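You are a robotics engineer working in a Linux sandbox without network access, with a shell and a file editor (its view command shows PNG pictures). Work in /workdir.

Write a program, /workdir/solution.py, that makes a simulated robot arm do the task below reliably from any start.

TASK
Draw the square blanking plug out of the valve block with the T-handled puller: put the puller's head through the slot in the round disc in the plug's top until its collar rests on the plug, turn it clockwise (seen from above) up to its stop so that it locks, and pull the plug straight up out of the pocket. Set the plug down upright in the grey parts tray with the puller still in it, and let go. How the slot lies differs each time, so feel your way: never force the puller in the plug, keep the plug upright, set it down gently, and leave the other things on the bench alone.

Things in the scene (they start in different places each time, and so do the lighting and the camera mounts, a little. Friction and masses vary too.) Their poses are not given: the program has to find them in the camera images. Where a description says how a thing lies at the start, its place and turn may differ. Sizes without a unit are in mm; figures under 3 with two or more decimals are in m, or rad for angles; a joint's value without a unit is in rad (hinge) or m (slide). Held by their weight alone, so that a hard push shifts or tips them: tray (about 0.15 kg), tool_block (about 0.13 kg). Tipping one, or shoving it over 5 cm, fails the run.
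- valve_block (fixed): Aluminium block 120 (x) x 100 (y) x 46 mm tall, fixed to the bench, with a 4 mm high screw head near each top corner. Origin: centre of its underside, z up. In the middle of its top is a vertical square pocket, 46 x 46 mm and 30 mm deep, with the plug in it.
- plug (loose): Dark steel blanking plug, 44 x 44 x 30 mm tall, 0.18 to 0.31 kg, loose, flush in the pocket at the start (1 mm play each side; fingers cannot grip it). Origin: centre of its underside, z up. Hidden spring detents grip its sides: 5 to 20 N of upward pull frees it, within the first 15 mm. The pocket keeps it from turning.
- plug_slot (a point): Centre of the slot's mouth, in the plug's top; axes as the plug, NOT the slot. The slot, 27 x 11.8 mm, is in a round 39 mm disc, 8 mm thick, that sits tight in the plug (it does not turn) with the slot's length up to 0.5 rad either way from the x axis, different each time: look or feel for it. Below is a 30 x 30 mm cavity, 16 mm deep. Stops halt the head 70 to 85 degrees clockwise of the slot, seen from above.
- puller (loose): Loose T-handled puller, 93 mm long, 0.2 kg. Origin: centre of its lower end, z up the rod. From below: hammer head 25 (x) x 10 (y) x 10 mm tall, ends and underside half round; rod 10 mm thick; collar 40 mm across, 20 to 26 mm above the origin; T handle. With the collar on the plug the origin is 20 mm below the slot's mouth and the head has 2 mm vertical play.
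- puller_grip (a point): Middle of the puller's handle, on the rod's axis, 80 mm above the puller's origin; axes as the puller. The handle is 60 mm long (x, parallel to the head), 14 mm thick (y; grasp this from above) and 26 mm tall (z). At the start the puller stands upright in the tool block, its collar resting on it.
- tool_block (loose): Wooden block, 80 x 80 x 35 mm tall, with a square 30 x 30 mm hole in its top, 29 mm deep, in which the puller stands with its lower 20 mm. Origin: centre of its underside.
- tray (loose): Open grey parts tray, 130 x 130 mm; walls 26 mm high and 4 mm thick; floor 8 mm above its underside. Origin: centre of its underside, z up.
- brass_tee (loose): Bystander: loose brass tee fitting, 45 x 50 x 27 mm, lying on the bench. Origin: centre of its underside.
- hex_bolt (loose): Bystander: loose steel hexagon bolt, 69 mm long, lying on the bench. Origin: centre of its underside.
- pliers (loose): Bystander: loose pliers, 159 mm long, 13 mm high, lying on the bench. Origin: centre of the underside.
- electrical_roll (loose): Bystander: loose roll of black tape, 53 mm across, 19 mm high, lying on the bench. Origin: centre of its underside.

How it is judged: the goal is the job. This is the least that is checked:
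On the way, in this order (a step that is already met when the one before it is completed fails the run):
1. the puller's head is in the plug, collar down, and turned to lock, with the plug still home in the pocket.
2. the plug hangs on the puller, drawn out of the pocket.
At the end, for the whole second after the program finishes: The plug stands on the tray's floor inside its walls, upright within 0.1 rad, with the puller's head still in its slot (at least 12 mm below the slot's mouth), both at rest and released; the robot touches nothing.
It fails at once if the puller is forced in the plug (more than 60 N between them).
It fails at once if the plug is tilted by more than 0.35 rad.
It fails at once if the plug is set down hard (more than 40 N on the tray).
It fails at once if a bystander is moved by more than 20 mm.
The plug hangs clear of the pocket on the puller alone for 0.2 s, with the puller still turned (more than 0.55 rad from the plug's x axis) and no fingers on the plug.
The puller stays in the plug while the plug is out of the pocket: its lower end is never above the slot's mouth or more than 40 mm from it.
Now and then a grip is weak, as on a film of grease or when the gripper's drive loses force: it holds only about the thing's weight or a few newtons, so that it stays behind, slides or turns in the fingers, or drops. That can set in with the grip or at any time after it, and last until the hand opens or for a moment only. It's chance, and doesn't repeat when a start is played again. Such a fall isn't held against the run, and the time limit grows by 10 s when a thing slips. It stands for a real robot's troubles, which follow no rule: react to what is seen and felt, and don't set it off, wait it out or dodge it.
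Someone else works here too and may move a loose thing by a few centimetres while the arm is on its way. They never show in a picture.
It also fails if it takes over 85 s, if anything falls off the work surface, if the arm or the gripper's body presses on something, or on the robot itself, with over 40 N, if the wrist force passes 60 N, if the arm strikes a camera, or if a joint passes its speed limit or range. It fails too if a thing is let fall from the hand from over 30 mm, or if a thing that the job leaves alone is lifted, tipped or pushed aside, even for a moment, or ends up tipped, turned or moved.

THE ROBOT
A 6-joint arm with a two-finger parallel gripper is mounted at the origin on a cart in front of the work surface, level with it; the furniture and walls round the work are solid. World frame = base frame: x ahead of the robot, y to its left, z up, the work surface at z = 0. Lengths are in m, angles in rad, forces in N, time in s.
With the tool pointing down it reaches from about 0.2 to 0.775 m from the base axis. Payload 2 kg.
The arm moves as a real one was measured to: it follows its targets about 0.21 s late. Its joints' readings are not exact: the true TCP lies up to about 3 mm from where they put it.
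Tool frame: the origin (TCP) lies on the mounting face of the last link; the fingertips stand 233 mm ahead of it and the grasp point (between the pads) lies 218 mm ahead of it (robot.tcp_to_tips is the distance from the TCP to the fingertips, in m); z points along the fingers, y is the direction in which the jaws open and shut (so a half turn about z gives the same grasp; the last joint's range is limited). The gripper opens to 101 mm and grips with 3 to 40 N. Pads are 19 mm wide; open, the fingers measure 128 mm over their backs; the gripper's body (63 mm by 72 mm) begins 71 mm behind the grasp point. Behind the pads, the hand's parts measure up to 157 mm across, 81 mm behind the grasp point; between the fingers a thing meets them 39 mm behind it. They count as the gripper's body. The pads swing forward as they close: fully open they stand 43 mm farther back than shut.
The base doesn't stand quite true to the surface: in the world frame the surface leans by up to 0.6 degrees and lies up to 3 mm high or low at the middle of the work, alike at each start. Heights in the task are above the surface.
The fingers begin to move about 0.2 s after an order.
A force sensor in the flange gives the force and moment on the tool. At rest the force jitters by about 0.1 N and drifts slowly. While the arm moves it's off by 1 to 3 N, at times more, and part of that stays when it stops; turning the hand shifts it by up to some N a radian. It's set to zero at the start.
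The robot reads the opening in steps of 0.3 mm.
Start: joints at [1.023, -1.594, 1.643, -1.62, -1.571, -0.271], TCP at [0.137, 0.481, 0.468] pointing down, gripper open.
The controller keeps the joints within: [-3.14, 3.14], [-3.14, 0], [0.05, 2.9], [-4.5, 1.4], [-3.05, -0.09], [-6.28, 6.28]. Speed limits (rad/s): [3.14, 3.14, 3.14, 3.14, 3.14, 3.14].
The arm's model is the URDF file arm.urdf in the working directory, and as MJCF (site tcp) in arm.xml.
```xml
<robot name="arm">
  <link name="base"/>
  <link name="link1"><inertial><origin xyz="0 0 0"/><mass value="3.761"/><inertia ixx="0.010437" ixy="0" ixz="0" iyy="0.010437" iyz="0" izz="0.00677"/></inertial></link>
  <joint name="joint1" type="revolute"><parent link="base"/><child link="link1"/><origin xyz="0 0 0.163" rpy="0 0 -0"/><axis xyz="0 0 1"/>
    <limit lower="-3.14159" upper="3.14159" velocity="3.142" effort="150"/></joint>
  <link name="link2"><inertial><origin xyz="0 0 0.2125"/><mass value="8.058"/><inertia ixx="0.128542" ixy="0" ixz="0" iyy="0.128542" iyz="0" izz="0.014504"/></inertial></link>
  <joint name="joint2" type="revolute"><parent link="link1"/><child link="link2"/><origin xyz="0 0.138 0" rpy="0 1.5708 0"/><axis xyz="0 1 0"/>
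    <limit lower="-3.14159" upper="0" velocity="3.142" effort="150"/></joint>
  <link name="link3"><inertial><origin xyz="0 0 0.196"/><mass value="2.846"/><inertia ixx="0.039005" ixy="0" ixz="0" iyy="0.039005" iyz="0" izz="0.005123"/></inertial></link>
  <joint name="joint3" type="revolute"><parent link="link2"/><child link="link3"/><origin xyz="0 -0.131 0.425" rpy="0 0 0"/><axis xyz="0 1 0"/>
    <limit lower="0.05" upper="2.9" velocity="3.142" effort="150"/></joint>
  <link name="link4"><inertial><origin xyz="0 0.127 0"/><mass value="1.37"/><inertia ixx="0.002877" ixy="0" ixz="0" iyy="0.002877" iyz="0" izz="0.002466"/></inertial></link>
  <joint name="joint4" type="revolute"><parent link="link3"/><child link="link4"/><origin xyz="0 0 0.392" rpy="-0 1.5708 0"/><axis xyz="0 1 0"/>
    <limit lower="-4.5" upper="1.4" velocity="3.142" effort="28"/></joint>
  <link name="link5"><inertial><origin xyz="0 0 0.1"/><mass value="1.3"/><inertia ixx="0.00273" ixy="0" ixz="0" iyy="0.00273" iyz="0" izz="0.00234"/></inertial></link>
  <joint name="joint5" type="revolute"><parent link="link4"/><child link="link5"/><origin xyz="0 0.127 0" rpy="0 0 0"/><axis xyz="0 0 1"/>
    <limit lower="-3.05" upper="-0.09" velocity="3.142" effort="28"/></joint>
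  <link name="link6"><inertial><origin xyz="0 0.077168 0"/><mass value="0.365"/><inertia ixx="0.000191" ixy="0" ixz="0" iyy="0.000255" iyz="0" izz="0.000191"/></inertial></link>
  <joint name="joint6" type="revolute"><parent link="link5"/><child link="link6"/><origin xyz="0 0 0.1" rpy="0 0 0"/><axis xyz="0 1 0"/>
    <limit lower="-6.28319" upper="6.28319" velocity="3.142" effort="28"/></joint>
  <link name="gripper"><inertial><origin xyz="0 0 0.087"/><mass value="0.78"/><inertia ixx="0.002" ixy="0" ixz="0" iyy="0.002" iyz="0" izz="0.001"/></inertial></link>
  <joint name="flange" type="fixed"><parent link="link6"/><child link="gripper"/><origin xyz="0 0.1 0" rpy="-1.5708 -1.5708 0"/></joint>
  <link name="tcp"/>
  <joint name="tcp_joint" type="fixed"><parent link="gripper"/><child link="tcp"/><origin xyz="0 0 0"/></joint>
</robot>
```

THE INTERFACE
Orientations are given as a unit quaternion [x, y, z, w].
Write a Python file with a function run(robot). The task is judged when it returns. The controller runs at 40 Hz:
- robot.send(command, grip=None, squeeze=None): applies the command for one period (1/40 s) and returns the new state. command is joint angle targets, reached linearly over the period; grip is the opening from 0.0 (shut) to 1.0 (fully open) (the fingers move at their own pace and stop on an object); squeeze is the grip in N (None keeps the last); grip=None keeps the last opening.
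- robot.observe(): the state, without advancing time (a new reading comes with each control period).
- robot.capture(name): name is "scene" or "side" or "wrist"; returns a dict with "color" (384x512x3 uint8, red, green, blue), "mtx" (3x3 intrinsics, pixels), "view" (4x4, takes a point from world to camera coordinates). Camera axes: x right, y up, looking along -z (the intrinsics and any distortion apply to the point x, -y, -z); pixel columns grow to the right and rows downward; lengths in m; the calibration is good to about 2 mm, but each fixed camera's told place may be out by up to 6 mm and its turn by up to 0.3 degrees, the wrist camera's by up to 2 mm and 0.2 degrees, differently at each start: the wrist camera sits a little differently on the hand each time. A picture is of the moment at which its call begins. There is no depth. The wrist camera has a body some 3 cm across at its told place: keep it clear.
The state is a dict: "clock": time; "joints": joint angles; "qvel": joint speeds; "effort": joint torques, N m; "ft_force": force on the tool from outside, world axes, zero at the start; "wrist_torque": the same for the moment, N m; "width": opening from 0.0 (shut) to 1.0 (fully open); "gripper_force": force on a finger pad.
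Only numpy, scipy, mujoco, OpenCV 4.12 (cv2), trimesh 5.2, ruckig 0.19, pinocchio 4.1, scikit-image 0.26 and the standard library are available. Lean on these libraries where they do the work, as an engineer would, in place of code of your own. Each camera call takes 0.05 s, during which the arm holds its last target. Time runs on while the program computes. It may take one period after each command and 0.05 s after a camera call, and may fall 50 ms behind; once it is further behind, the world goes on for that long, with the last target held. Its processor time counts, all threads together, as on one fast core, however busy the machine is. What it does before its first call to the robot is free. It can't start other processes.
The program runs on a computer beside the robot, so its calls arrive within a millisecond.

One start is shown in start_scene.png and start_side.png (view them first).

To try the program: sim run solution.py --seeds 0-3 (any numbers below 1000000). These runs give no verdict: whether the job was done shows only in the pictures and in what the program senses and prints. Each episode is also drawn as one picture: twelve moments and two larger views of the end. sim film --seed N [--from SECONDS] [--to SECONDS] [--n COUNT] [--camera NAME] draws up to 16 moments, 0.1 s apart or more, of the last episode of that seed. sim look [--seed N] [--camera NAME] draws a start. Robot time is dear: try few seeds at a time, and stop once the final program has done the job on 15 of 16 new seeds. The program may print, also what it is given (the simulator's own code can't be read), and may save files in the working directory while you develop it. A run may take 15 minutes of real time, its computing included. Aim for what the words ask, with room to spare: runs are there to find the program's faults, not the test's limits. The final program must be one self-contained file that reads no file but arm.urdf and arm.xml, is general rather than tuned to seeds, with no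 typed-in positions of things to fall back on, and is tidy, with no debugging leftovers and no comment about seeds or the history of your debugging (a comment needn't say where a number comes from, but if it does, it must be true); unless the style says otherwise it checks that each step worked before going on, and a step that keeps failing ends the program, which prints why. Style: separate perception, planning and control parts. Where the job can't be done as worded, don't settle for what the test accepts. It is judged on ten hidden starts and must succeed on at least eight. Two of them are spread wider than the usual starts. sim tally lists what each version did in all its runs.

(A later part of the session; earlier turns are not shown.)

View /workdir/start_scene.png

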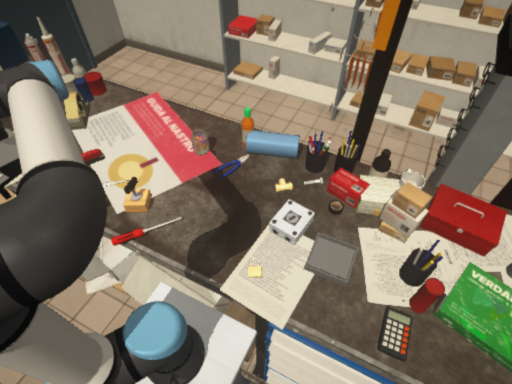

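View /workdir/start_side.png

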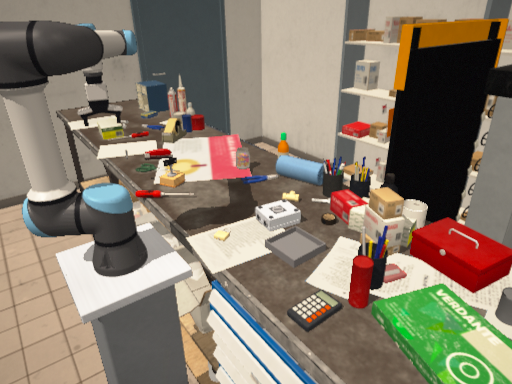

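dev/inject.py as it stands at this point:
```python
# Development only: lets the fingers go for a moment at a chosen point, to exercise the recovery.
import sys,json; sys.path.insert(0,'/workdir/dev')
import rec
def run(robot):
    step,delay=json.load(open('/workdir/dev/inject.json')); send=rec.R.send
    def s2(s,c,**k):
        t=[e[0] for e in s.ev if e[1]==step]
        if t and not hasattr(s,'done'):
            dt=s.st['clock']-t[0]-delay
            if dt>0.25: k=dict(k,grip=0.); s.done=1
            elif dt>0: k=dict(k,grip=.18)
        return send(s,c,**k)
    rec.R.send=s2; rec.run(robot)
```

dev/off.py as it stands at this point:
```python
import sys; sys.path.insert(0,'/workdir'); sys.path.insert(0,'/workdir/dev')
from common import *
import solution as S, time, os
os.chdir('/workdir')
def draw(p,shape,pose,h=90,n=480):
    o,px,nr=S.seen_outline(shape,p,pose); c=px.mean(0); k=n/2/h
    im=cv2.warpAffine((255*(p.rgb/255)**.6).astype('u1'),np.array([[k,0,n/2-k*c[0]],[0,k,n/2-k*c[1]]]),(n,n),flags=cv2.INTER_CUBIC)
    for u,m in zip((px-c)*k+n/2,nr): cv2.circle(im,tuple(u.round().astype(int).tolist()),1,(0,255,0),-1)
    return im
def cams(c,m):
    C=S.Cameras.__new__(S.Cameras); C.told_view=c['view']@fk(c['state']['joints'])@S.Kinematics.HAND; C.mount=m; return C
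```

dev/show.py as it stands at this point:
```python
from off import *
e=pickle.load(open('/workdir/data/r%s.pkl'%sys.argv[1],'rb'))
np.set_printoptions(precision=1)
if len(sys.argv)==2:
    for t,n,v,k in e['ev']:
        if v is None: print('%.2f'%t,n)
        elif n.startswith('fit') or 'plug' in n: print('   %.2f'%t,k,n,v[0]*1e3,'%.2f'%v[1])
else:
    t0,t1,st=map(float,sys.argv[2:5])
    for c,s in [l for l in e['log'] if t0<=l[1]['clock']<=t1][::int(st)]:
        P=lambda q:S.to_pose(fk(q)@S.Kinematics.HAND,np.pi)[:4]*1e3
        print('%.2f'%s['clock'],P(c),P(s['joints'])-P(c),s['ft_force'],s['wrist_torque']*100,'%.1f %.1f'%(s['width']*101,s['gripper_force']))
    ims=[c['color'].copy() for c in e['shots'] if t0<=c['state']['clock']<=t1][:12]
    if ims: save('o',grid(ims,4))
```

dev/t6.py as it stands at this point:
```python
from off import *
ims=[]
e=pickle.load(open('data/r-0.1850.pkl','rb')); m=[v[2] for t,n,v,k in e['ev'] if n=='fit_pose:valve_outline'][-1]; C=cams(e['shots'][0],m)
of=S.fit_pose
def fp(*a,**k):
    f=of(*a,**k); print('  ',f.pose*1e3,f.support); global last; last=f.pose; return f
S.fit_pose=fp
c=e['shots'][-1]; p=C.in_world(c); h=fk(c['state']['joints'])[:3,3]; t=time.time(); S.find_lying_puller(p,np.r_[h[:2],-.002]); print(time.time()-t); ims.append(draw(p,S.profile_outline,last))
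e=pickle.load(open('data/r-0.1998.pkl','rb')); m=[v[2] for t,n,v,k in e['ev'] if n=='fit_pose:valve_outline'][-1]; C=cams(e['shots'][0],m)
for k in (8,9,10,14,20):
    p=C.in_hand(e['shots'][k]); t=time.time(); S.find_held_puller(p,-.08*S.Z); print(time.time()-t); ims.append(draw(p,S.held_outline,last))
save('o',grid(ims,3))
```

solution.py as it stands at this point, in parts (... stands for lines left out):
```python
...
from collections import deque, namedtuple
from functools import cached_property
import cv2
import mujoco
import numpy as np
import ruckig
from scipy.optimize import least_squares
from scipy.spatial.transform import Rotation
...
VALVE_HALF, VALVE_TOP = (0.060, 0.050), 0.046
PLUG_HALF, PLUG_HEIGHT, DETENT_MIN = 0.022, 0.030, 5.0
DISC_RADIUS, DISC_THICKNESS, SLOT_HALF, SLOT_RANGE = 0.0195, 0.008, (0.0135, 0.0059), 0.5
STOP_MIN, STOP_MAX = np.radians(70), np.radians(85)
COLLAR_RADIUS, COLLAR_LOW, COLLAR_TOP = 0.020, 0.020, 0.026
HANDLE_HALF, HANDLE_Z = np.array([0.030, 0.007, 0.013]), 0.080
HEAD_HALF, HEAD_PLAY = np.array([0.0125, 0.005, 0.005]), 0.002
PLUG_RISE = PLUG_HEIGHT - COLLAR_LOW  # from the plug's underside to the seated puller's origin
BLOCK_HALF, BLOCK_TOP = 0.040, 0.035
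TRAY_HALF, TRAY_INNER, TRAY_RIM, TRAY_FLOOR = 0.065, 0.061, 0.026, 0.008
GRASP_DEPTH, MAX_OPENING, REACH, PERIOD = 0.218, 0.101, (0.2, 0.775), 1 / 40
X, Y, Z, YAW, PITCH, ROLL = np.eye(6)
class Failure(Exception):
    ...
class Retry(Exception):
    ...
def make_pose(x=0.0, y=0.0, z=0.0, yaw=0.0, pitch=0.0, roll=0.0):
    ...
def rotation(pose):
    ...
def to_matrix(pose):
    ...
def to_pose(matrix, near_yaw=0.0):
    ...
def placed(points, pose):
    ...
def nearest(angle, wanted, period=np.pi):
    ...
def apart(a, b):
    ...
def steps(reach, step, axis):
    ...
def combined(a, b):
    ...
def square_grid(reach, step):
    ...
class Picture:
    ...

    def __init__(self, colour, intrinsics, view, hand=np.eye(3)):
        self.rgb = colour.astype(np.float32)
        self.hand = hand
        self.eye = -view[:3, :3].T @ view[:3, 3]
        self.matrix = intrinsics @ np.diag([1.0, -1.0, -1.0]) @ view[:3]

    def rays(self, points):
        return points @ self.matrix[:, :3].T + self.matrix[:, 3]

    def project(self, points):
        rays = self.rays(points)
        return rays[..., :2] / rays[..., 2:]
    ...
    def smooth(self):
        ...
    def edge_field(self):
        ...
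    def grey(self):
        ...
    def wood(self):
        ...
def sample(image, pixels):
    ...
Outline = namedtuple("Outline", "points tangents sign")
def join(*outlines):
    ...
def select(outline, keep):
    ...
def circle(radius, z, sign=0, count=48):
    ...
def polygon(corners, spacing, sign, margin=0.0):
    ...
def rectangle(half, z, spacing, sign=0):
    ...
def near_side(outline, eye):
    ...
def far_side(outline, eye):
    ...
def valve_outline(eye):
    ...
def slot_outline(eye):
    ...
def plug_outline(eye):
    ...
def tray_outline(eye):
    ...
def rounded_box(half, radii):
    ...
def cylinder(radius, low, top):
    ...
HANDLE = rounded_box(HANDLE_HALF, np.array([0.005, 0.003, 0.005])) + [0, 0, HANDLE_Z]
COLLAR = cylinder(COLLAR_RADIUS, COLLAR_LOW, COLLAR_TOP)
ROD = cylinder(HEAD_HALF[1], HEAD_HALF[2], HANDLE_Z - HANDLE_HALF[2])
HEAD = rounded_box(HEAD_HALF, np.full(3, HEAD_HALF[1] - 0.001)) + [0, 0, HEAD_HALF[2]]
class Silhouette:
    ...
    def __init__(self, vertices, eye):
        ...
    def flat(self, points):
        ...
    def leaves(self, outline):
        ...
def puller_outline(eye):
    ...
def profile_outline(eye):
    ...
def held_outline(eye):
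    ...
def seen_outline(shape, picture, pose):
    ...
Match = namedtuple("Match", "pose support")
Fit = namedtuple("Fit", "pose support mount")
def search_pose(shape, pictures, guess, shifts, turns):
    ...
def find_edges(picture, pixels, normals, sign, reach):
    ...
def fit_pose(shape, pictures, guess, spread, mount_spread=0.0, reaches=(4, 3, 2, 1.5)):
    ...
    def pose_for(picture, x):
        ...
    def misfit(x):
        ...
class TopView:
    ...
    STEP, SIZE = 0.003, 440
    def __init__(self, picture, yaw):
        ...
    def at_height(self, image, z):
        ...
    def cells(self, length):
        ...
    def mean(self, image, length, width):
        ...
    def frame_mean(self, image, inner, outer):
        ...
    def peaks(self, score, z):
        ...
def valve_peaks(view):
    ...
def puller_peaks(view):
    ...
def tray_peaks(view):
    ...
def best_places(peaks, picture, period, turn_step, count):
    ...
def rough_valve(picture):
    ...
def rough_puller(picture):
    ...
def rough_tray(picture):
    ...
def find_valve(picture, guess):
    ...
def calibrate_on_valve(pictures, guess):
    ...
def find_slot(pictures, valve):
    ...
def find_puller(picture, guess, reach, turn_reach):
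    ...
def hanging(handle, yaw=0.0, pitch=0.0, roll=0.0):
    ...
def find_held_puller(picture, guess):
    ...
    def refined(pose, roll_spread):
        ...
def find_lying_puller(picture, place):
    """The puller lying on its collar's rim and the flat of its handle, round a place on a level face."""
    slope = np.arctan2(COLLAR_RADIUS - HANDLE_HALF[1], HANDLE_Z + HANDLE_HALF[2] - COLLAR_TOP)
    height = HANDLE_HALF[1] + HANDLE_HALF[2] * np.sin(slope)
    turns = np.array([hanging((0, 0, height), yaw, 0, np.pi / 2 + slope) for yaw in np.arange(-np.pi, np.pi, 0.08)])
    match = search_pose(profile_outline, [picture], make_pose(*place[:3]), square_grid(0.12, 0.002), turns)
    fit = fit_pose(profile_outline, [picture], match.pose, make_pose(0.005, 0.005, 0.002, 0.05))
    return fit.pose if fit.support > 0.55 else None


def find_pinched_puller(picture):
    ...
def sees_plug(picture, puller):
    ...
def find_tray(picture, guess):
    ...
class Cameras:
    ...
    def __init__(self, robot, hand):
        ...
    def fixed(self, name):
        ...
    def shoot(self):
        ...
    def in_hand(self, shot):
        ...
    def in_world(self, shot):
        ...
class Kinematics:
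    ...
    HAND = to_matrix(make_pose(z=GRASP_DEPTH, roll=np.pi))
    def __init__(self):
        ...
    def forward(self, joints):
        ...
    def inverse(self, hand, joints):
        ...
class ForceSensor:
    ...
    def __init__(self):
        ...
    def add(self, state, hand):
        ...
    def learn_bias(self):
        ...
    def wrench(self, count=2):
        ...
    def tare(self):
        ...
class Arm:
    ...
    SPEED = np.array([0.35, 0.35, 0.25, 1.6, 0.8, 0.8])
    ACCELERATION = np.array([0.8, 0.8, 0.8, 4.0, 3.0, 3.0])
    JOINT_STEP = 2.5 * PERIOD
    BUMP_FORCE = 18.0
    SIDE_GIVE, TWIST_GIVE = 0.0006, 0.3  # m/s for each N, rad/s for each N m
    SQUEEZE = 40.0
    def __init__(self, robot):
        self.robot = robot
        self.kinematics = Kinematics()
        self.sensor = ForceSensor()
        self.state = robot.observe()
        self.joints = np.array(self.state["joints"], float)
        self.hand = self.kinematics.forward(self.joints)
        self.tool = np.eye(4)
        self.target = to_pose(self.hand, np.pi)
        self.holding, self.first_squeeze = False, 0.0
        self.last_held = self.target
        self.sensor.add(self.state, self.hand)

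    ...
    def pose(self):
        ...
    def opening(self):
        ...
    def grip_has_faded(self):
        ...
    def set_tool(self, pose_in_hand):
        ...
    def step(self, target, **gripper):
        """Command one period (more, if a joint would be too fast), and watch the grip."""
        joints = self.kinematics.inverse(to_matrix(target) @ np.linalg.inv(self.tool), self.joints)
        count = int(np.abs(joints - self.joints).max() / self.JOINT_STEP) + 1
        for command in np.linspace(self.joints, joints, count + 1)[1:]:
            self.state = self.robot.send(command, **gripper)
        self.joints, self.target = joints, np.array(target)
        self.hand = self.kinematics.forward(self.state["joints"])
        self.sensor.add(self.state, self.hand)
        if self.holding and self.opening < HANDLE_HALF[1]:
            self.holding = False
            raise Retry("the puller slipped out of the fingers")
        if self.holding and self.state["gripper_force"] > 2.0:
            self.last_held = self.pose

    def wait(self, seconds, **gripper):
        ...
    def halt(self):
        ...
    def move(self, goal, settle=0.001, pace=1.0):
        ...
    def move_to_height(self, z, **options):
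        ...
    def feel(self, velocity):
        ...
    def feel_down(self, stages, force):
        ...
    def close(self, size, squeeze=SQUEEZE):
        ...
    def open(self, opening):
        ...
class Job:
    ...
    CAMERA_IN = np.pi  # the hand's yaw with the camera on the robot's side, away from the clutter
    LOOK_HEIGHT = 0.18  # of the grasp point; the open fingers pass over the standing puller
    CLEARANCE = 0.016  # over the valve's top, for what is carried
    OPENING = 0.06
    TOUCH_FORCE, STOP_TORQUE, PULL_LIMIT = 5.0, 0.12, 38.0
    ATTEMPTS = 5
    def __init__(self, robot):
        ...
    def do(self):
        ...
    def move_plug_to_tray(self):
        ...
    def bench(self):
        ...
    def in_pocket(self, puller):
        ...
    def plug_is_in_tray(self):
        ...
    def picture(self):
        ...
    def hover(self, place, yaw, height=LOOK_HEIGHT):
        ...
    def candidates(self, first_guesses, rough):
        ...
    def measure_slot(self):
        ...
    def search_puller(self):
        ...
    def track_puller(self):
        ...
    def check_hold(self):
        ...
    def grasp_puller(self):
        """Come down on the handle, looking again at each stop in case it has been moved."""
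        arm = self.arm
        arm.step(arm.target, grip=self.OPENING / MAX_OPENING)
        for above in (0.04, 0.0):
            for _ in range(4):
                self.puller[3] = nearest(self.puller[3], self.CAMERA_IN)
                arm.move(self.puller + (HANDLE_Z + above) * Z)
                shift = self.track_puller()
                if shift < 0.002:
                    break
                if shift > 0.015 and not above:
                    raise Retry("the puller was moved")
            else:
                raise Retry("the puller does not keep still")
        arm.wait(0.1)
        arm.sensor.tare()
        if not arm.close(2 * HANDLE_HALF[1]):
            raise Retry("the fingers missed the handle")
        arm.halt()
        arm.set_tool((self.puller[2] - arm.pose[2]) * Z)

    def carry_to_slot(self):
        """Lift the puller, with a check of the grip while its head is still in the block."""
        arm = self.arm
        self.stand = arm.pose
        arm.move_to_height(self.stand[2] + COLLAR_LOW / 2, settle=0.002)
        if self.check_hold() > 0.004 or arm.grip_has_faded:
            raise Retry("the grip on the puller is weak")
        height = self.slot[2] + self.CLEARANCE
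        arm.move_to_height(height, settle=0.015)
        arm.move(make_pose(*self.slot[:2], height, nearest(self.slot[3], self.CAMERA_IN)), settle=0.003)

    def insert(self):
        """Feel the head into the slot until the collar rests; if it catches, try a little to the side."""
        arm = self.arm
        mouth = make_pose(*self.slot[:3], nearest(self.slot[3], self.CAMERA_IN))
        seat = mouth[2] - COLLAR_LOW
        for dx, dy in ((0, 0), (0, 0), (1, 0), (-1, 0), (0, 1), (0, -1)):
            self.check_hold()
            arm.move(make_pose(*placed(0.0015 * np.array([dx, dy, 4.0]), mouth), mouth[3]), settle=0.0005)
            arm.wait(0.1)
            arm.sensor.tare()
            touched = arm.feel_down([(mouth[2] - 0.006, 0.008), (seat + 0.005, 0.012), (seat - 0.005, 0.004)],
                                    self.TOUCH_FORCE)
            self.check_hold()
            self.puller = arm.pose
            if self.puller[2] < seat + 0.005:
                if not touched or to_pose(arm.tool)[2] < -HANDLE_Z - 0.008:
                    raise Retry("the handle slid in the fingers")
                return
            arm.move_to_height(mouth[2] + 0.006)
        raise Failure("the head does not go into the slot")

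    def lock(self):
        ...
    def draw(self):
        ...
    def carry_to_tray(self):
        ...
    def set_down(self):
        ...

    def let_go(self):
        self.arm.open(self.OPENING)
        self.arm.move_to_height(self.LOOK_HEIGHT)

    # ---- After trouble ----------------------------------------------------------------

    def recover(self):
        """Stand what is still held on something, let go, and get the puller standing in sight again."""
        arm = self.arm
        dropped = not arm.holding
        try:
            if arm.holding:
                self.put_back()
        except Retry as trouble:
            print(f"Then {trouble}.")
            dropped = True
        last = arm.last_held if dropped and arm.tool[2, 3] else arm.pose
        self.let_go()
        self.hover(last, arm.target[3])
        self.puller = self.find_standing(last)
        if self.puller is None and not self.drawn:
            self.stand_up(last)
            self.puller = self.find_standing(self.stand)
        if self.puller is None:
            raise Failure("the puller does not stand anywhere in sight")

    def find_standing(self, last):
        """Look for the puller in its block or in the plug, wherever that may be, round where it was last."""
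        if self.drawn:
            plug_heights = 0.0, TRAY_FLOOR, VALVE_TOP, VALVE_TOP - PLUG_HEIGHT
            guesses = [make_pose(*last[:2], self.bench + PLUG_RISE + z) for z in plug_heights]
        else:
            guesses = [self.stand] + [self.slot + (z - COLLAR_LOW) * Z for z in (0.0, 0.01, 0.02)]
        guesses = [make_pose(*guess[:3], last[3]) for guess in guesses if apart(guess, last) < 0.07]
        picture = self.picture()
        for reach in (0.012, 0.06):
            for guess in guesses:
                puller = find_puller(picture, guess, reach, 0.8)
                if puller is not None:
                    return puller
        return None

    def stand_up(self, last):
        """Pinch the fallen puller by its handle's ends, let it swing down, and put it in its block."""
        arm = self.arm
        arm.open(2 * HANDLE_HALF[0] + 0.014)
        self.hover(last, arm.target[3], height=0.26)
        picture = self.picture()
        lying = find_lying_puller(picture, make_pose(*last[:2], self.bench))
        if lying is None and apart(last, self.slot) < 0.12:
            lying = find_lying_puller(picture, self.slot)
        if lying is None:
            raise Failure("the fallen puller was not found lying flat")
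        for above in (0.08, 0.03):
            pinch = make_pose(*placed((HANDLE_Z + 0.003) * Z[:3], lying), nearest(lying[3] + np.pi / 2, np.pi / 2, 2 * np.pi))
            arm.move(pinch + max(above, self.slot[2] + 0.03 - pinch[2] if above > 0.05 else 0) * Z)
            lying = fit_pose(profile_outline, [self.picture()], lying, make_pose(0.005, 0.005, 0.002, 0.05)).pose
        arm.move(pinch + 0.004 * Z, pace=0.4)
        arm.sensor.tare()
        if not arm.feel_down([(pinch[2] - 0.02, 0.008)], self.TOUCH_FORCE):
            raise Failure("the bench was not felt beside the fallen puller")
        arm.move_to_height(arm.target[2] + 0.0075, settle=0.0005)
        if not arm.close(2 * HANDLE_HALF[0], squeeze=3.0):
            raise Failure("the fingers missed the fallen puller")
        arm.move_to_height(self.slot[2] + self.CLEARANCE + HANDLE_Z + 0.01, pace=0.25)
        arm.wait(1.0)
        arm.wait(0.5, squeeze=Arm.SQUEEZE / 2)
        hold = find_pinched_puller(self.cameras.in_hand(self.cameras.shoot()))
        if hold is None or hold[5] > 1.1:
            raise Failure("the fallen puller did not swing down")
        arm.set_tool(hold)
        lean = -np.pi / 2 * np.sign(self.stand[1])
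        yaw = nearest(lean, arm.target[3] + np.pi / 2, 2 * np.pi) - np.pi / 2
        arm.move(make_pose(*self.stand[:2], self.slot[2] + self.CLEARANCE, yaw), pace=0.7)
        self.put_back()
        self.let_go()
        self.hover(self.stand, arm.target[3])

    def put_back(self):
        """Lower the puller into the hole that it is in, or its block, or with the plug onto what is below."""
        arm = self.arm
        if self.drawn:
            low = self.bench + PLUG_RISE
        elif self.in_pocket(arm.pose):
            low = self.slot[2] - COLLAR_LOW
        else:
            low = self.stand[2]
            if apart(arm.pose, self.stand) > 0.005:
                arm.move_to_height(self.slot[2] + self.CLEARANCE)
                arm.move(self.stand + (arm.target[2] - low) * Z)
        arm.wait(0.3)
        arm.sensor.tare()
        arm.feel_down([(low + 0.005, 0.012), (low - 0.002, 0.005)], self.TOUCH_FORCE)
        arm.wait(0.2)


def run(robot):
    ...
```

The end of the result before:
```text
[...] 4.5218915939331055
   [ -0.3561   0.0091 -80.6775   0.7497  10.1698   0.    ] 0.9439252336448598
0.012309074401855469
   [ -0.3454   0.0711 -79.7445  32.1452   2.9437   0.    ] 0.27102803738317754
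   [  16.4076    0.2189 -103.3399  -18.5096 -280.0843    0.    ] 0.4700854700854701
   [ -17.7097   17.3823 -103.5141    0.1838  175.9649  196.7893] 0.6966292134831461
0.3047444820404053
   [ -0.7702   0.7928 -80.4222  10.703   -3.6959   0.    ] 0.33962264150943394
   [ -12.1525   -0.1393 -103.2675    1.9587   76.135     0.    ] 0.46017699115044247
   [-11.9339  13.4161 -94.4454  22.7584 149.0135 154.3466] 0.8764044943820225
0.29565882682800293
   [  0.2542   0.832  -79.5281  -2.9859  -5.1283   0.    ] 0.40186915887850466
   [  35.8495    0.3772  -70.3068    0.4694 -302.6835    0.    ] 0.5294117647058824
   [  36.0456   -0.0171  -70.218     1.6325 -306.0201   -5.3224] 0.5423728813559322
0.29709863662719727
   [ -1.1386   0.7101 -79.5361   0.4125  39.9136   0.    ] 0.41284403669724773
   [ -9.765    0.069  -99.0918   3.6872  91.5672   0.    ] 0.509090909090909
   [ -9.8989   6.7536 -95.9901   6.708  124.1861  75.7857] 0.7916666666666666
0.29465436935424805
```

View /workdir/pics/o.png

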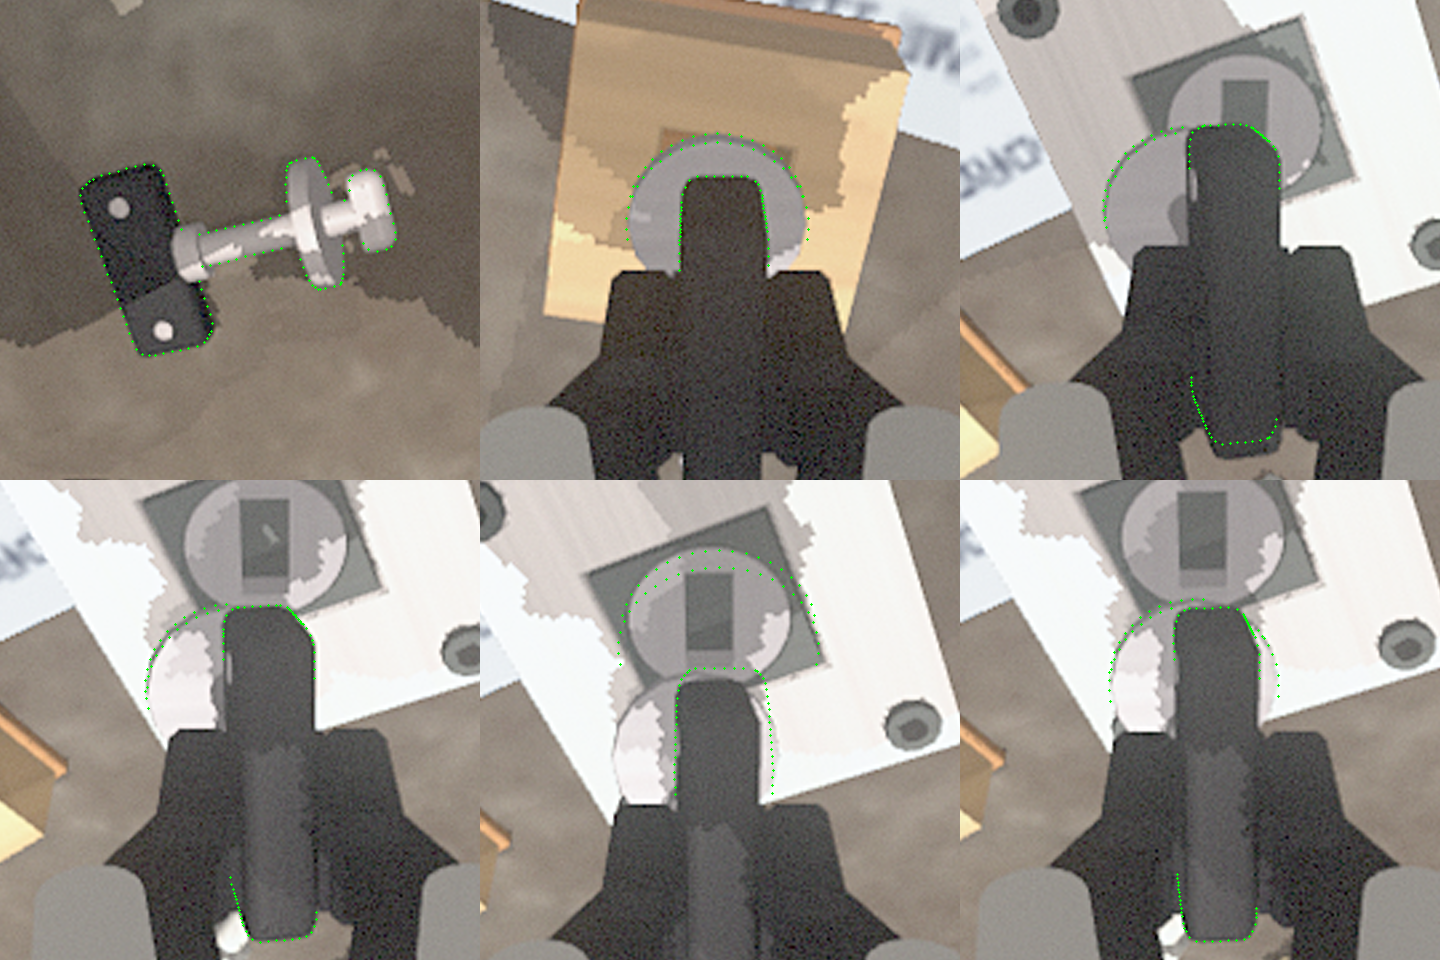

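```bash
cd /workdir; python3 - <<'E'
s=open('solution.py').read()
def rep(a,b,n=1):
    global s
    assert s.count(a)==n,(a,s.count(a)); s=s.replace(a,b)
rep('''        self.hand = hand
        self.eye''','''        self.intrinsics, self.view, self.hand = intrinsics, view, hand
        self.eye''')
rep('''    def rays(self, points):''','''    def halved(self):
        return Picture(cv2.pyrDown(self.rgb), np.diag([0.5, 0.5, 1.0]) @ self.intrinsics, self.view, self.hand)

    def rays(self, points):''')
rep("np.arange(-np.pi, np.pi, 0.08)])","np.arange(-np.pi, np.pi, 0.1)])")
rep('''    match = search_pose(profile_outline, [picture], make_pose(*place[:3]), square_grid(0.12, 0.002), turns)
''','''    match = search_pose(profile_outline, [picture.halved()], make_pose(*place[:3]), square_grid(0.12, 0.003), turns)
    match = search_pose(profile_outline, [picture], match.pose, square_grid(0.006, 0.001), steps(0.1, 0.02, YAW))
''')
rep('''            self.check_hold()
            arm.move(make_pose(*placed(0.0015 * np.array([dx, dy, 4.0]), mouth), mouth[3]), settle=0.0005)
''','''            self.line_up(make_pose(*placed(0.0015 * np.array([dx, dy, 4.0]), mouth), mouth[3]))
''')
rep('''    def insert(self):''','''    def line_up(self, pose):
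        """Bring the puller to a pose just above the valve, again if it is seen to have shifted in the hand."""
        self.check_hold()
        for _ in range(3):
            if self.arm.target[2] < pose[2] - 0.001:
                self.arm.move_to_height(pose[2] + 0.004, settle=0.003)
            self.arm.move(pose, settle=0.0005)
            if self.check_hold() < 0.0015:
                return

    def insert(self):''')
rep('''            arm.wait(0.1)
            arm.sensor.tare()
            touched''','''            arm.wait(0.1)
            arm.sensor.tare()
            touched''')
rep('''                return
            arm.move_to_height(mouth[2] + 0.006)
''','''                return
''')
open('solution.py','w').write(s)
E
echo '["carry_to_slot",1.7]' > dev/inject.json; sim run dev/inject.py --seeds 4-5; echo '["carry_to_slot",1.5]' > dev/inject.json; sim run dev/inject.py --seeds 1
```

```text
seed 4: ran (47.76 s, 2.28 s of it while the program computed)
  peaks (forces smoothed over 0.04 s; joint_speed as a share of its limit): {'wrist_N': 11.95, 'joint_speed': 0.59}
  printed:
    At 19.2 s the handle slid in the fingers.
    At 25.4 s the handle turned in the fingers.
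    Done: the plug stands in the tray with the puller in it.
    rec -0.1998
seed 5: ran (22.46 s, 2.71 s of it while the program computed)
  peaks (forces smoothed over 0.04 s; joint_speed as a share of its limit): {'wrist_N': 6.09, 'joint_speed': 0.51}
  printed:
    At 15.1 s the puller slipped out of the fingers.
    Stopped: the fallen puller was not found lying flat.
    rec -0.1850
seed 4 drawn, picture: /workdir/pics/film_42_4.png
seed 5 drawn, picture: /workdir/pics/film_42_5.png
2 run
seed 1: ran (22.37 s, 3.25 s of it while the program computed)
  peaks (forces smoothed over 0.04 s; joint_speed as a share of its limit): {'wrist_N': 6.95, 'joint_speed': 0.5}
  printed:
    At 14.3 s the puller slipped out of the fingers.
    Stopped: the fallen puller was not found lying flat.
    rec -0.1967
seed 1 drawn, picture: /workdir/pics/film_43_1.png
1 run
```

```bash
cd /workdir/dev; python3 show.py -0.1998 | sed -n 8,36p;python3 show.py -0.1998 24 25.6 3;  python3 show.py -0.1850 | tail -5;  python3 show.py -0.1967 | tail -6; cat > t7.py <<'E'
from off import *
ims=[]
for key in sys.argv[1:]:
    e=pickle.load(open('data/r%s.pkl'%key,'rb')); m=[v[2] for t,n,v,k in e['ev'] if n=='fit_pose:valve_outline'][-1]; C=cams(e['shots'][0],m)
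    for t,n,v,k in e['ev']:
        if n=='fit_pose:profile_outline':
            p=C.in_world(e['shots'][k]) if v[0][0]>.15 else C.in_hand(e['shots'][k]); ims.append(draw(p,S.profile_outline,v[0],170))
save('o',grid(ims,3))
E
python3 t7.py -0.1850 -0.1967
```

View /workdir/pics/o.png

```text
   11.11 7 fit_pose:puller_outline [ 505.2 -151.4   11.9 3373.2    0.     0. ] 0.92
12.03 carry_to_slot
   12.53 8 fit_pose:held_outline [ -0.4   0.  -80.7   1.   10.6   0. ] 0.93
14.38 insert
   14.38 9 fit_pose:held_outline [ -0.7   0.1 -80.8  22.2  10.   -0. ] 0.28
   14.38 9 fit_pose:held_outline [  13.8    0.5  -91.    14.8 -169.9    0. ] 0.59
   14.38 9 fit_pose:held_outline [-13.2  13.9 -94.4  14.9 174.1 160.2] 0.93
   15.97 10 fit_pose:held_outline [-13.3  14.1 -94.9  11.4 175.2 160.2] 0.80
   19.19 11 fit_pose:held_outline [-13.3  14.  -94.8  10.  176.7 160.2] 0.72
19.19 recover
19.19 put_back
20.04 let_go
   22.57 12 fit_pose:puller_outline [ 486.9    7.6   22.1 2602.6    0.     0. ] 0.86
22.57 grasp_puller
   23.49 13 fit_pose:puller_outline [ 486.5    7.9   23.1 2606.7    0.     0. ] 0.84
   24.39 14 fit_pose:puller_outline [ 486.4    8.    23.2 2608.6    0.     0. ] 0.88
25.32 lock
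25.37 recover
25.37 put_back
26.67 let_go
   28.59 15 fit_pose:puller_outline [ 486.7    7.9   23.1 2587.2    0.     0. ] 0.87
28.59 grasp_puller
   29.49 16 fit_pose:puller_outline [ 486.6    8.    23.6 2589.6    0.     0. ] 0.86
   30.39 17 fit_pose:puller_outline [ 486.6    8.    23.1 2589.8    0.     0. ] 0.87
31.32 lock
35.49 draw
   36.94 18 fit_pose:held_outline [ -0.5   0.  -81.5  -0.5   5.7   0. ] 0.89
   37.69 19 fit_pose:held_outline [ -0.6   0.  -81.5  -0.4   6.9   0. ] 0.92
37.69 carry_to_tray
24.02 [ 486.5    7.9  104.5 2606.5] [ 0.4 -0.2 18.5 -1.9] [ 5.  -0.9  0.3] [ -2.9 -12.8  -1.5] 60.1 0.0
24.09 [ 486.5    7.9  103.2 2606.7] [ 0.2 -0.1 12.4 -1.3] [ 4.6 -1.1  0.5] [ -3.4 -13.1  -2. ] 60.1 0.0
24.17 [ 486.5    7.9  103.1 2606.7] [ 0.1 -0.   6.9 -0.7] [ 4.5 -0.7 -0.2] [ -1.3 -13.   -1.4] 60.1 0.0
24.24 [ 486.5    7.9  103.1 2606.7] [-0.  -0.   3.6 -0.4] [ 4.4 -0.9 -0.2] [ -3.6 -13.5  -2.1] 60.1 0.0
24.32 [ 486.5    7.9  103.1 2606.7] [-0.  -0.   1.8 -0.2] [ 4.5 -0.9  0.2] [ -2.4 -14.4  -0.6] 60.1 0.0
24.39 [ 486.5    7.9  103.1 2606.7] [-0.   0.   0.9 -0.1] [ 4.3 -0.8 -0.3] [ -1.5 -12.4  -0.9] 60.1 0.0
24.52 [ 486.5    7.9  103.1 2606.7] [-0.  -0.   0.3 -0.1] [ 4.5 -0.6 -0.2] [ -1.6 -13.5  -1.4] 60.1 0.0
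24.59 [ 486.5    7.9  103.1 2606.7] [-0.   0.   0.1 -0. ] [ 4.5 -0.9  0.1] [ -2.5 -12.8  -0.6] 60.1 0.0
24.67 [ 486.5    7.9  103.1 2606.7] [ 0.  -0.   0.1 -0. ] [ 4.4 -1.   0.2] [ -2.1 -14.5  -1.2] 60.1 0.0
24.74 [ 486.5    7.9  103.1 2606.7] [0. 0. 0. 0.] [ 4.3 -0.9 -0.2] [ -1.9 -12.7  -0.9] 60.1 0.0
24.82 [ 486.5    7.9  103.1 2606.7] [0. 0. 0. 0.] [ 4.8 -0.8 -0.1] [ -2.  -14.9  -1.4] 51.7 0.0
24.89 [ 486.5    7.9  103.1 2606.7] [ 0. -0.  0.  0.] [ 4.4 -0.6 -0.1] [ -2.6 -13.9  -0.9] 42.1 0.0
24.97 [ 486.5    7.9  103.1 2606.7] [-0.  0. -0.  0.] [ 4.7 -1.1 -0.1] [ -2.  -13.5  -0.9] 32.8 0.0
25.04 [ 486.5    7.9  103.1 2606.7] [-0.  0. -0.  0.] [ 4.4 -0.8  0.2] [ -1.3 -14.3  -2.6] 23.2 0.0
25.12 [ 486.5    7.9  103.1 2606.7] [ 0.1 -0.   0.1 -0. ] [ 2.9 -0.5 10. ] [ 8.6 45.6 -2.4] 14.6 24.0
25.19 [ 486.5    7.9  103.1 2606.7] [ 0.3 -0.1  0.5  0. ] [ 3.4 -0.5  7.2] [ 4.8 29.8 -2.2] 13.3 34.2
25.27 [ 486.5    7.9  103.1 2606.7] [ 0.3 -0.1  0.5  0. ] [ 3.7 -0.6  7. ] [ 4.2 27.3 -1. ] 13.3 34.2
25.34 [ 486.7    7.8  103.6 2589.2] [-0.2  0.  -0.3 17.5] [ 4.6 -1.4 -0.2] [ -9.9 -22.8  -1.5] 15.8 11.3
25.42 [ 486.7    7.8  103.6 2571.7] [-0.2  0.  -0.3 31.6] [ 4.6 -1.  -0.5] [ -3.6 -17.1  -1. ] 16.4 7.7
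25.49 [ 486.7    7.8  103.6 2571.7] [-0.2  0.  -0.2 20.3] [ 4.5 -1.3 -0.6] [ -2.2 -11.5  -1.9] 16.4 7.4
25.57 [ 486.7    7.8  103.6 2571.7] [-0.1  0.  -0.2 11.4] [ 4.5 -1.3 -0.6] [ -1.7 -11.   -1.2] 16.4 7.3
   13.31 8 fit_pose:held_outline [  0.1   0.1 -79.6   3.1   5.3   0. ] 0.96
15.06 recover
15.06 let_go
18.18 stand_up
   19.78 10 fit_pose:profile_outline [ 527.9  381.2   25.2 -456.3    0.  1762.4] 0.37
14.35 recover
14.35 let_go
   17.48 9 fit_pose:puller_outline [ 489.  -347.5   14.2 3432.3    0.     0. ] 0.22
   17.48 9 fit_pose:puller_outline [ 474.  -333.2   16.4 2805.2    0.     0. ] 0.10
17.48 stand_up
   19.61 10 fit_pose:profile_outline [ 483.4 -402.2   10.7 2831.6    0.  1762.4] 0.43
```

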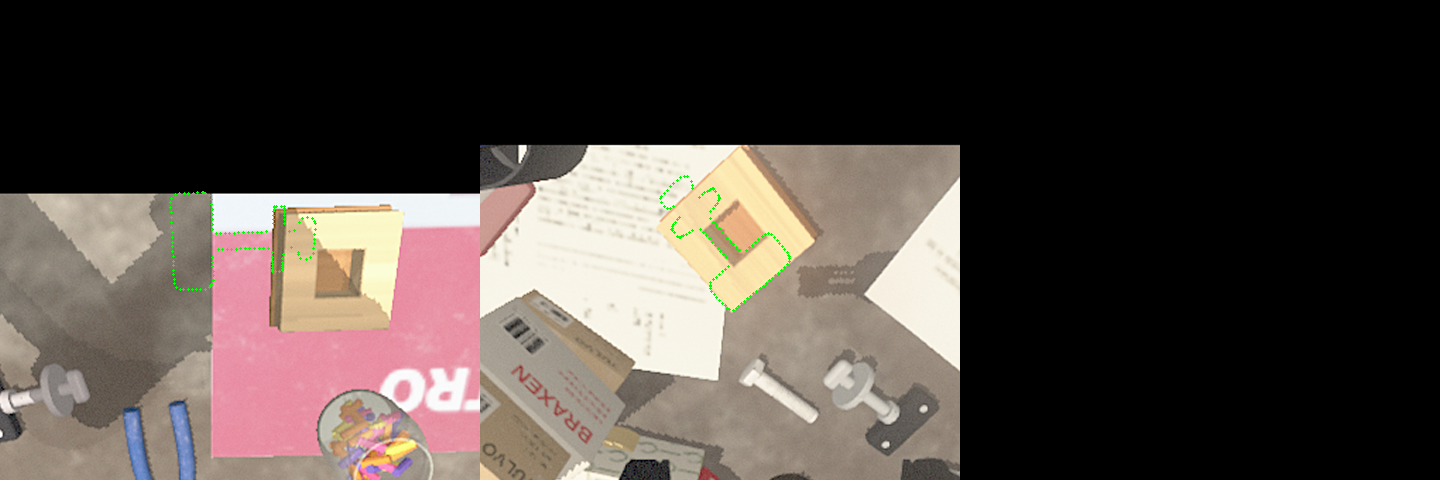

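```bash
cd /workdir; python3 - <<'E'
s=open('solution.py').read()
def rep(a,b,n=1):
    global s
    assert s.count(a)==n,(a,s.count(a)); s=s.replace(a,b)
def between(a,b,new):
    global s
    i=s.index(a); j=s.index(b,i) if b else len(s); s=s[:i]+new+s[j:]
rep("square_grid(0.12, 0.003), turns)","square_grid(0.17, 0.004), turns)")
rep("square_grid(0.006, 0.001), steps(0.1, 0.02, YAW))","square_grid(0.007, 0.001), steps(0.12, 0.02, YAW))")
rep("        self.last_held = self.target\n","")
rep('''        if self.holding and self.state["gripper_force"] > 2.0:
            self.last_held = self.pose
''','')
between('    def recover(self)','    def put_back','''    def recover(self):
        """Stand what is still held on something, let go, and get the puller standing in sight again."""
        arm = self.arm
        try:
            if arm.holding:
                self.put_back()
        except Retry as trouble:
            print(f"Then {trouble}.")
        last = arm.pose
        self.let_go()
        self.puller = self.find_standing(last)
        if self.puller is None and not self.drawn:
            self.stand_up(self.find_lying(last))
            self.puller = self.find_standing(self.stand)
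        if self.puller is None:
            raise Failure("the puller does not stand anywhere in sight")

    def find_standing(self, last):
        """Look for the puller in its block or in the plug, wherever that may be, round where it was last."""
        if self.drawn:
            plug_heights = 0.0, TRAY_FLOOR, VALVE_TOP, VALVE_TOP - PLUG_HEIGHT
            guesses = [make_pose(*last[:2], self.bench + PLUG_RISE + z) for z in plug_heights]
        else:
            guesses = [self.stand] + [self.slot + (z - COLLAR_LOW) * Z for z in (0.0, 0.01, 0.02)]
        guesses = [make_pose(*guess[:3], last[3]) for guess in guesses if apart(guess, last) < 0.07]
        if not guesses:
            return None
        self.hover(guesses[0], self.arm.target[3])
        picture = self.picture()
        for reach in (0.012, 0.11) if self.drawn else (0.012, 0.05):
            for guess in guesses:
                puller = find_puller(picture, guess, reach, 0.8)
                if puller is not None:
                    return puller
        return None

    def find_lying(self, last):
        """Look from high up for the fallen puller, on the bench or on the valve."""
        self.hover(last - 0.08 * X, self.CAMERA_IN, height=0.28)
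        picture = self.picture()
        for place in (make_pose(*last[:2], self.bench), self.slot):
            lying = find_lying_puller(picture, place)
            if lying is not None:
                return lying
        raise Failure("the fallen puller was not found lying flat")

    def stand_up(self, lying):
        """Pinch the fallen puller by its handle's ends, let it swing down, and put it in its block."""
        arm = self.arm
        arm.open(2 * HANDLE_HALF[0] + 0.014)
        yaw = nearest(lying[3] + np.pi / 2, np.pi / 2, 2 * np.pi)
        arm.move(make_pose(*placed(HANDLE_Z * Z[:3], lying)[:2], self.LOOK_HEIGHT - 0.04, yaw))
        lying = fit_pose(profile_outline, [self.picture()], lying, make_pose(0.005, 0.005, 0.002, 0.05),
                         reaches=(6, 4, 2, 1.5)).pose
        pinch = make_pose(*placed((HANDLE_Z + 0.003) * Z[:3], lying), nearest(lying[3] + np.pi / 2, yaw))
        arm.move(pinch + 0.055 * Z, settle=0.003)
        arm.sensor.tare()
        if not arm.feel_down([(pinch[2] + 0.005, 0.02), (pinch[2] - 0.02, 0.008)], self.TOUCH_FORCE):
            raise Failure("the bench was not felt beside the fallen puller")
        if arm.target[2] > pinch[2]:
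            raise Failure("something lies in the fingers' way to the fallen puller")
        arm.move_to_height(arm.target[2] + 0.0075, settle=0.0005)
        if not arm.close(2 * HANDLE_HALF[0], squeeze=3.0):
            raise Failure("the fingers missed the fallen puller")
        arm.move_to_height(self.slot[2] + self.CLEARANCE + HANDLE_Z + 0.01, pace=0.25)
        arm.wait(1.0)
        arm.wait(0.5, squeeze=Arm.SQUEEZE / 2)
        hold = find_pinched_puller(self.cameras.in_hand(self.cameras.shoot()))
        if hold is None or hold[5] > 1.1:
            raise Failure("the fallen puller did not swing down")
        arm.set_tool(hold)
        lean = -np.pi / 2 * np.sign(self.stand[1])
        yaw = nearest(lean, np.pi / 2 + 0.01, 2 * np.pi) - np.pi / 2
        arm.move(make_pose(*self.stand[:2], self.slot[2] + self.CLEARANCE, yaw), pace=0.7)
        self.stand[3] = yaw
        self.put_back()
        self.let_go()

''')
open('solution.py','w').write(s)
E
echo '["carry_to_slot",1.7]' > dev/inject.json; sim run dev/inject.py --seeds 5; echo '["carry_to_slot",1.5]' > dev/inject.json; sim run dev/inject.py --seeds 1; cd dev;  python3 t7.py -0.1850 -0.1967;  python3 show.py -0.1850 | sed -n 10,26p;  python3 show.py -0.1967 | sed -n 10,26p
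```

View /workdir/pics/o.png

```text
seed 5: ran (34.59 s, 3.22 s of it while the program computed)
  peaks (forces smoothed over 0.04 s; joint_speed as a share of its limit): {'wrist_N': 16.07, 'joint_speed': 0.51}
  printed:
    At 15.1 s the puller slipped out of the fingers.
    Stopped: the fallen puller did not swing down.
    rec -0.1850
seed 5 drawn, picture: /workdir/pics/film_44_5.png
1 run
seed 1: ran (46.14 s, 3.59 s of it while the program computed)
  peaks (forces smoothed over 0.04 s; joint_speed as a share of its limit): {'wrist_N': 16.58, 'joint_speed': 0.5}
  printed:
    At 14.4 s the puller slipped out of the fingers.
    Stopped: the puller does not stand anywhere in sight.
    rec -0.1967
seed 1 drawn, picture: /workdir/pics/film_45_1.png
1 run
   13.35 8 fit_pose:held_outline [ -0.    0.1 -79.6   2.2   6.6   0. ] 0.94
15.10 recover
15.10 let_go
   17.98 9 fit_pose:profile_outline [ 539.7  195.8   17.9 -209.9    0.  1762.4] 0.91
17.98 stand_up
   21.90 10 fit_pose:profile_outline [ 538.7  194.7   19.1 -202.8    0.  1762.4] 0.86
   32.95 11 fit_pose:profile_outline [   81.4     0.1    13.3 -1571.5    -1.6  1728.5] 0.78
   12.83 8 fit_pose:held_outline [ -0.    0.  -80.4   1.   11.    0. ] 0.95
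14.41 recover
14.41 let_go
   17.31 9 fit_pose:profile_outline [ 535.6 -235.4   19.5 2967.8    0.  1762.4] 0.94
17.31 stand_up
   20.93 10 fit_pose:profile_outline [ 534.8 -236.4   20.4 2964.7    0.  1762.4] 0.81
   32.13 11 fit_pose:profile_outline [   72.1     0.1   -40.2 -1569.2     0.3  1072. ] 0.79
35.80 put_back
41.02 let_go
   44.27 12 fit_pose:puller_outline [ 485.9 -351.    14.5 -786.5    0.     0. ] 0.28
   44.27 12 fit_pose:puller_outline [ 472.1 -367.9   15.3   -4.4    0.     0. ] 0.16
```

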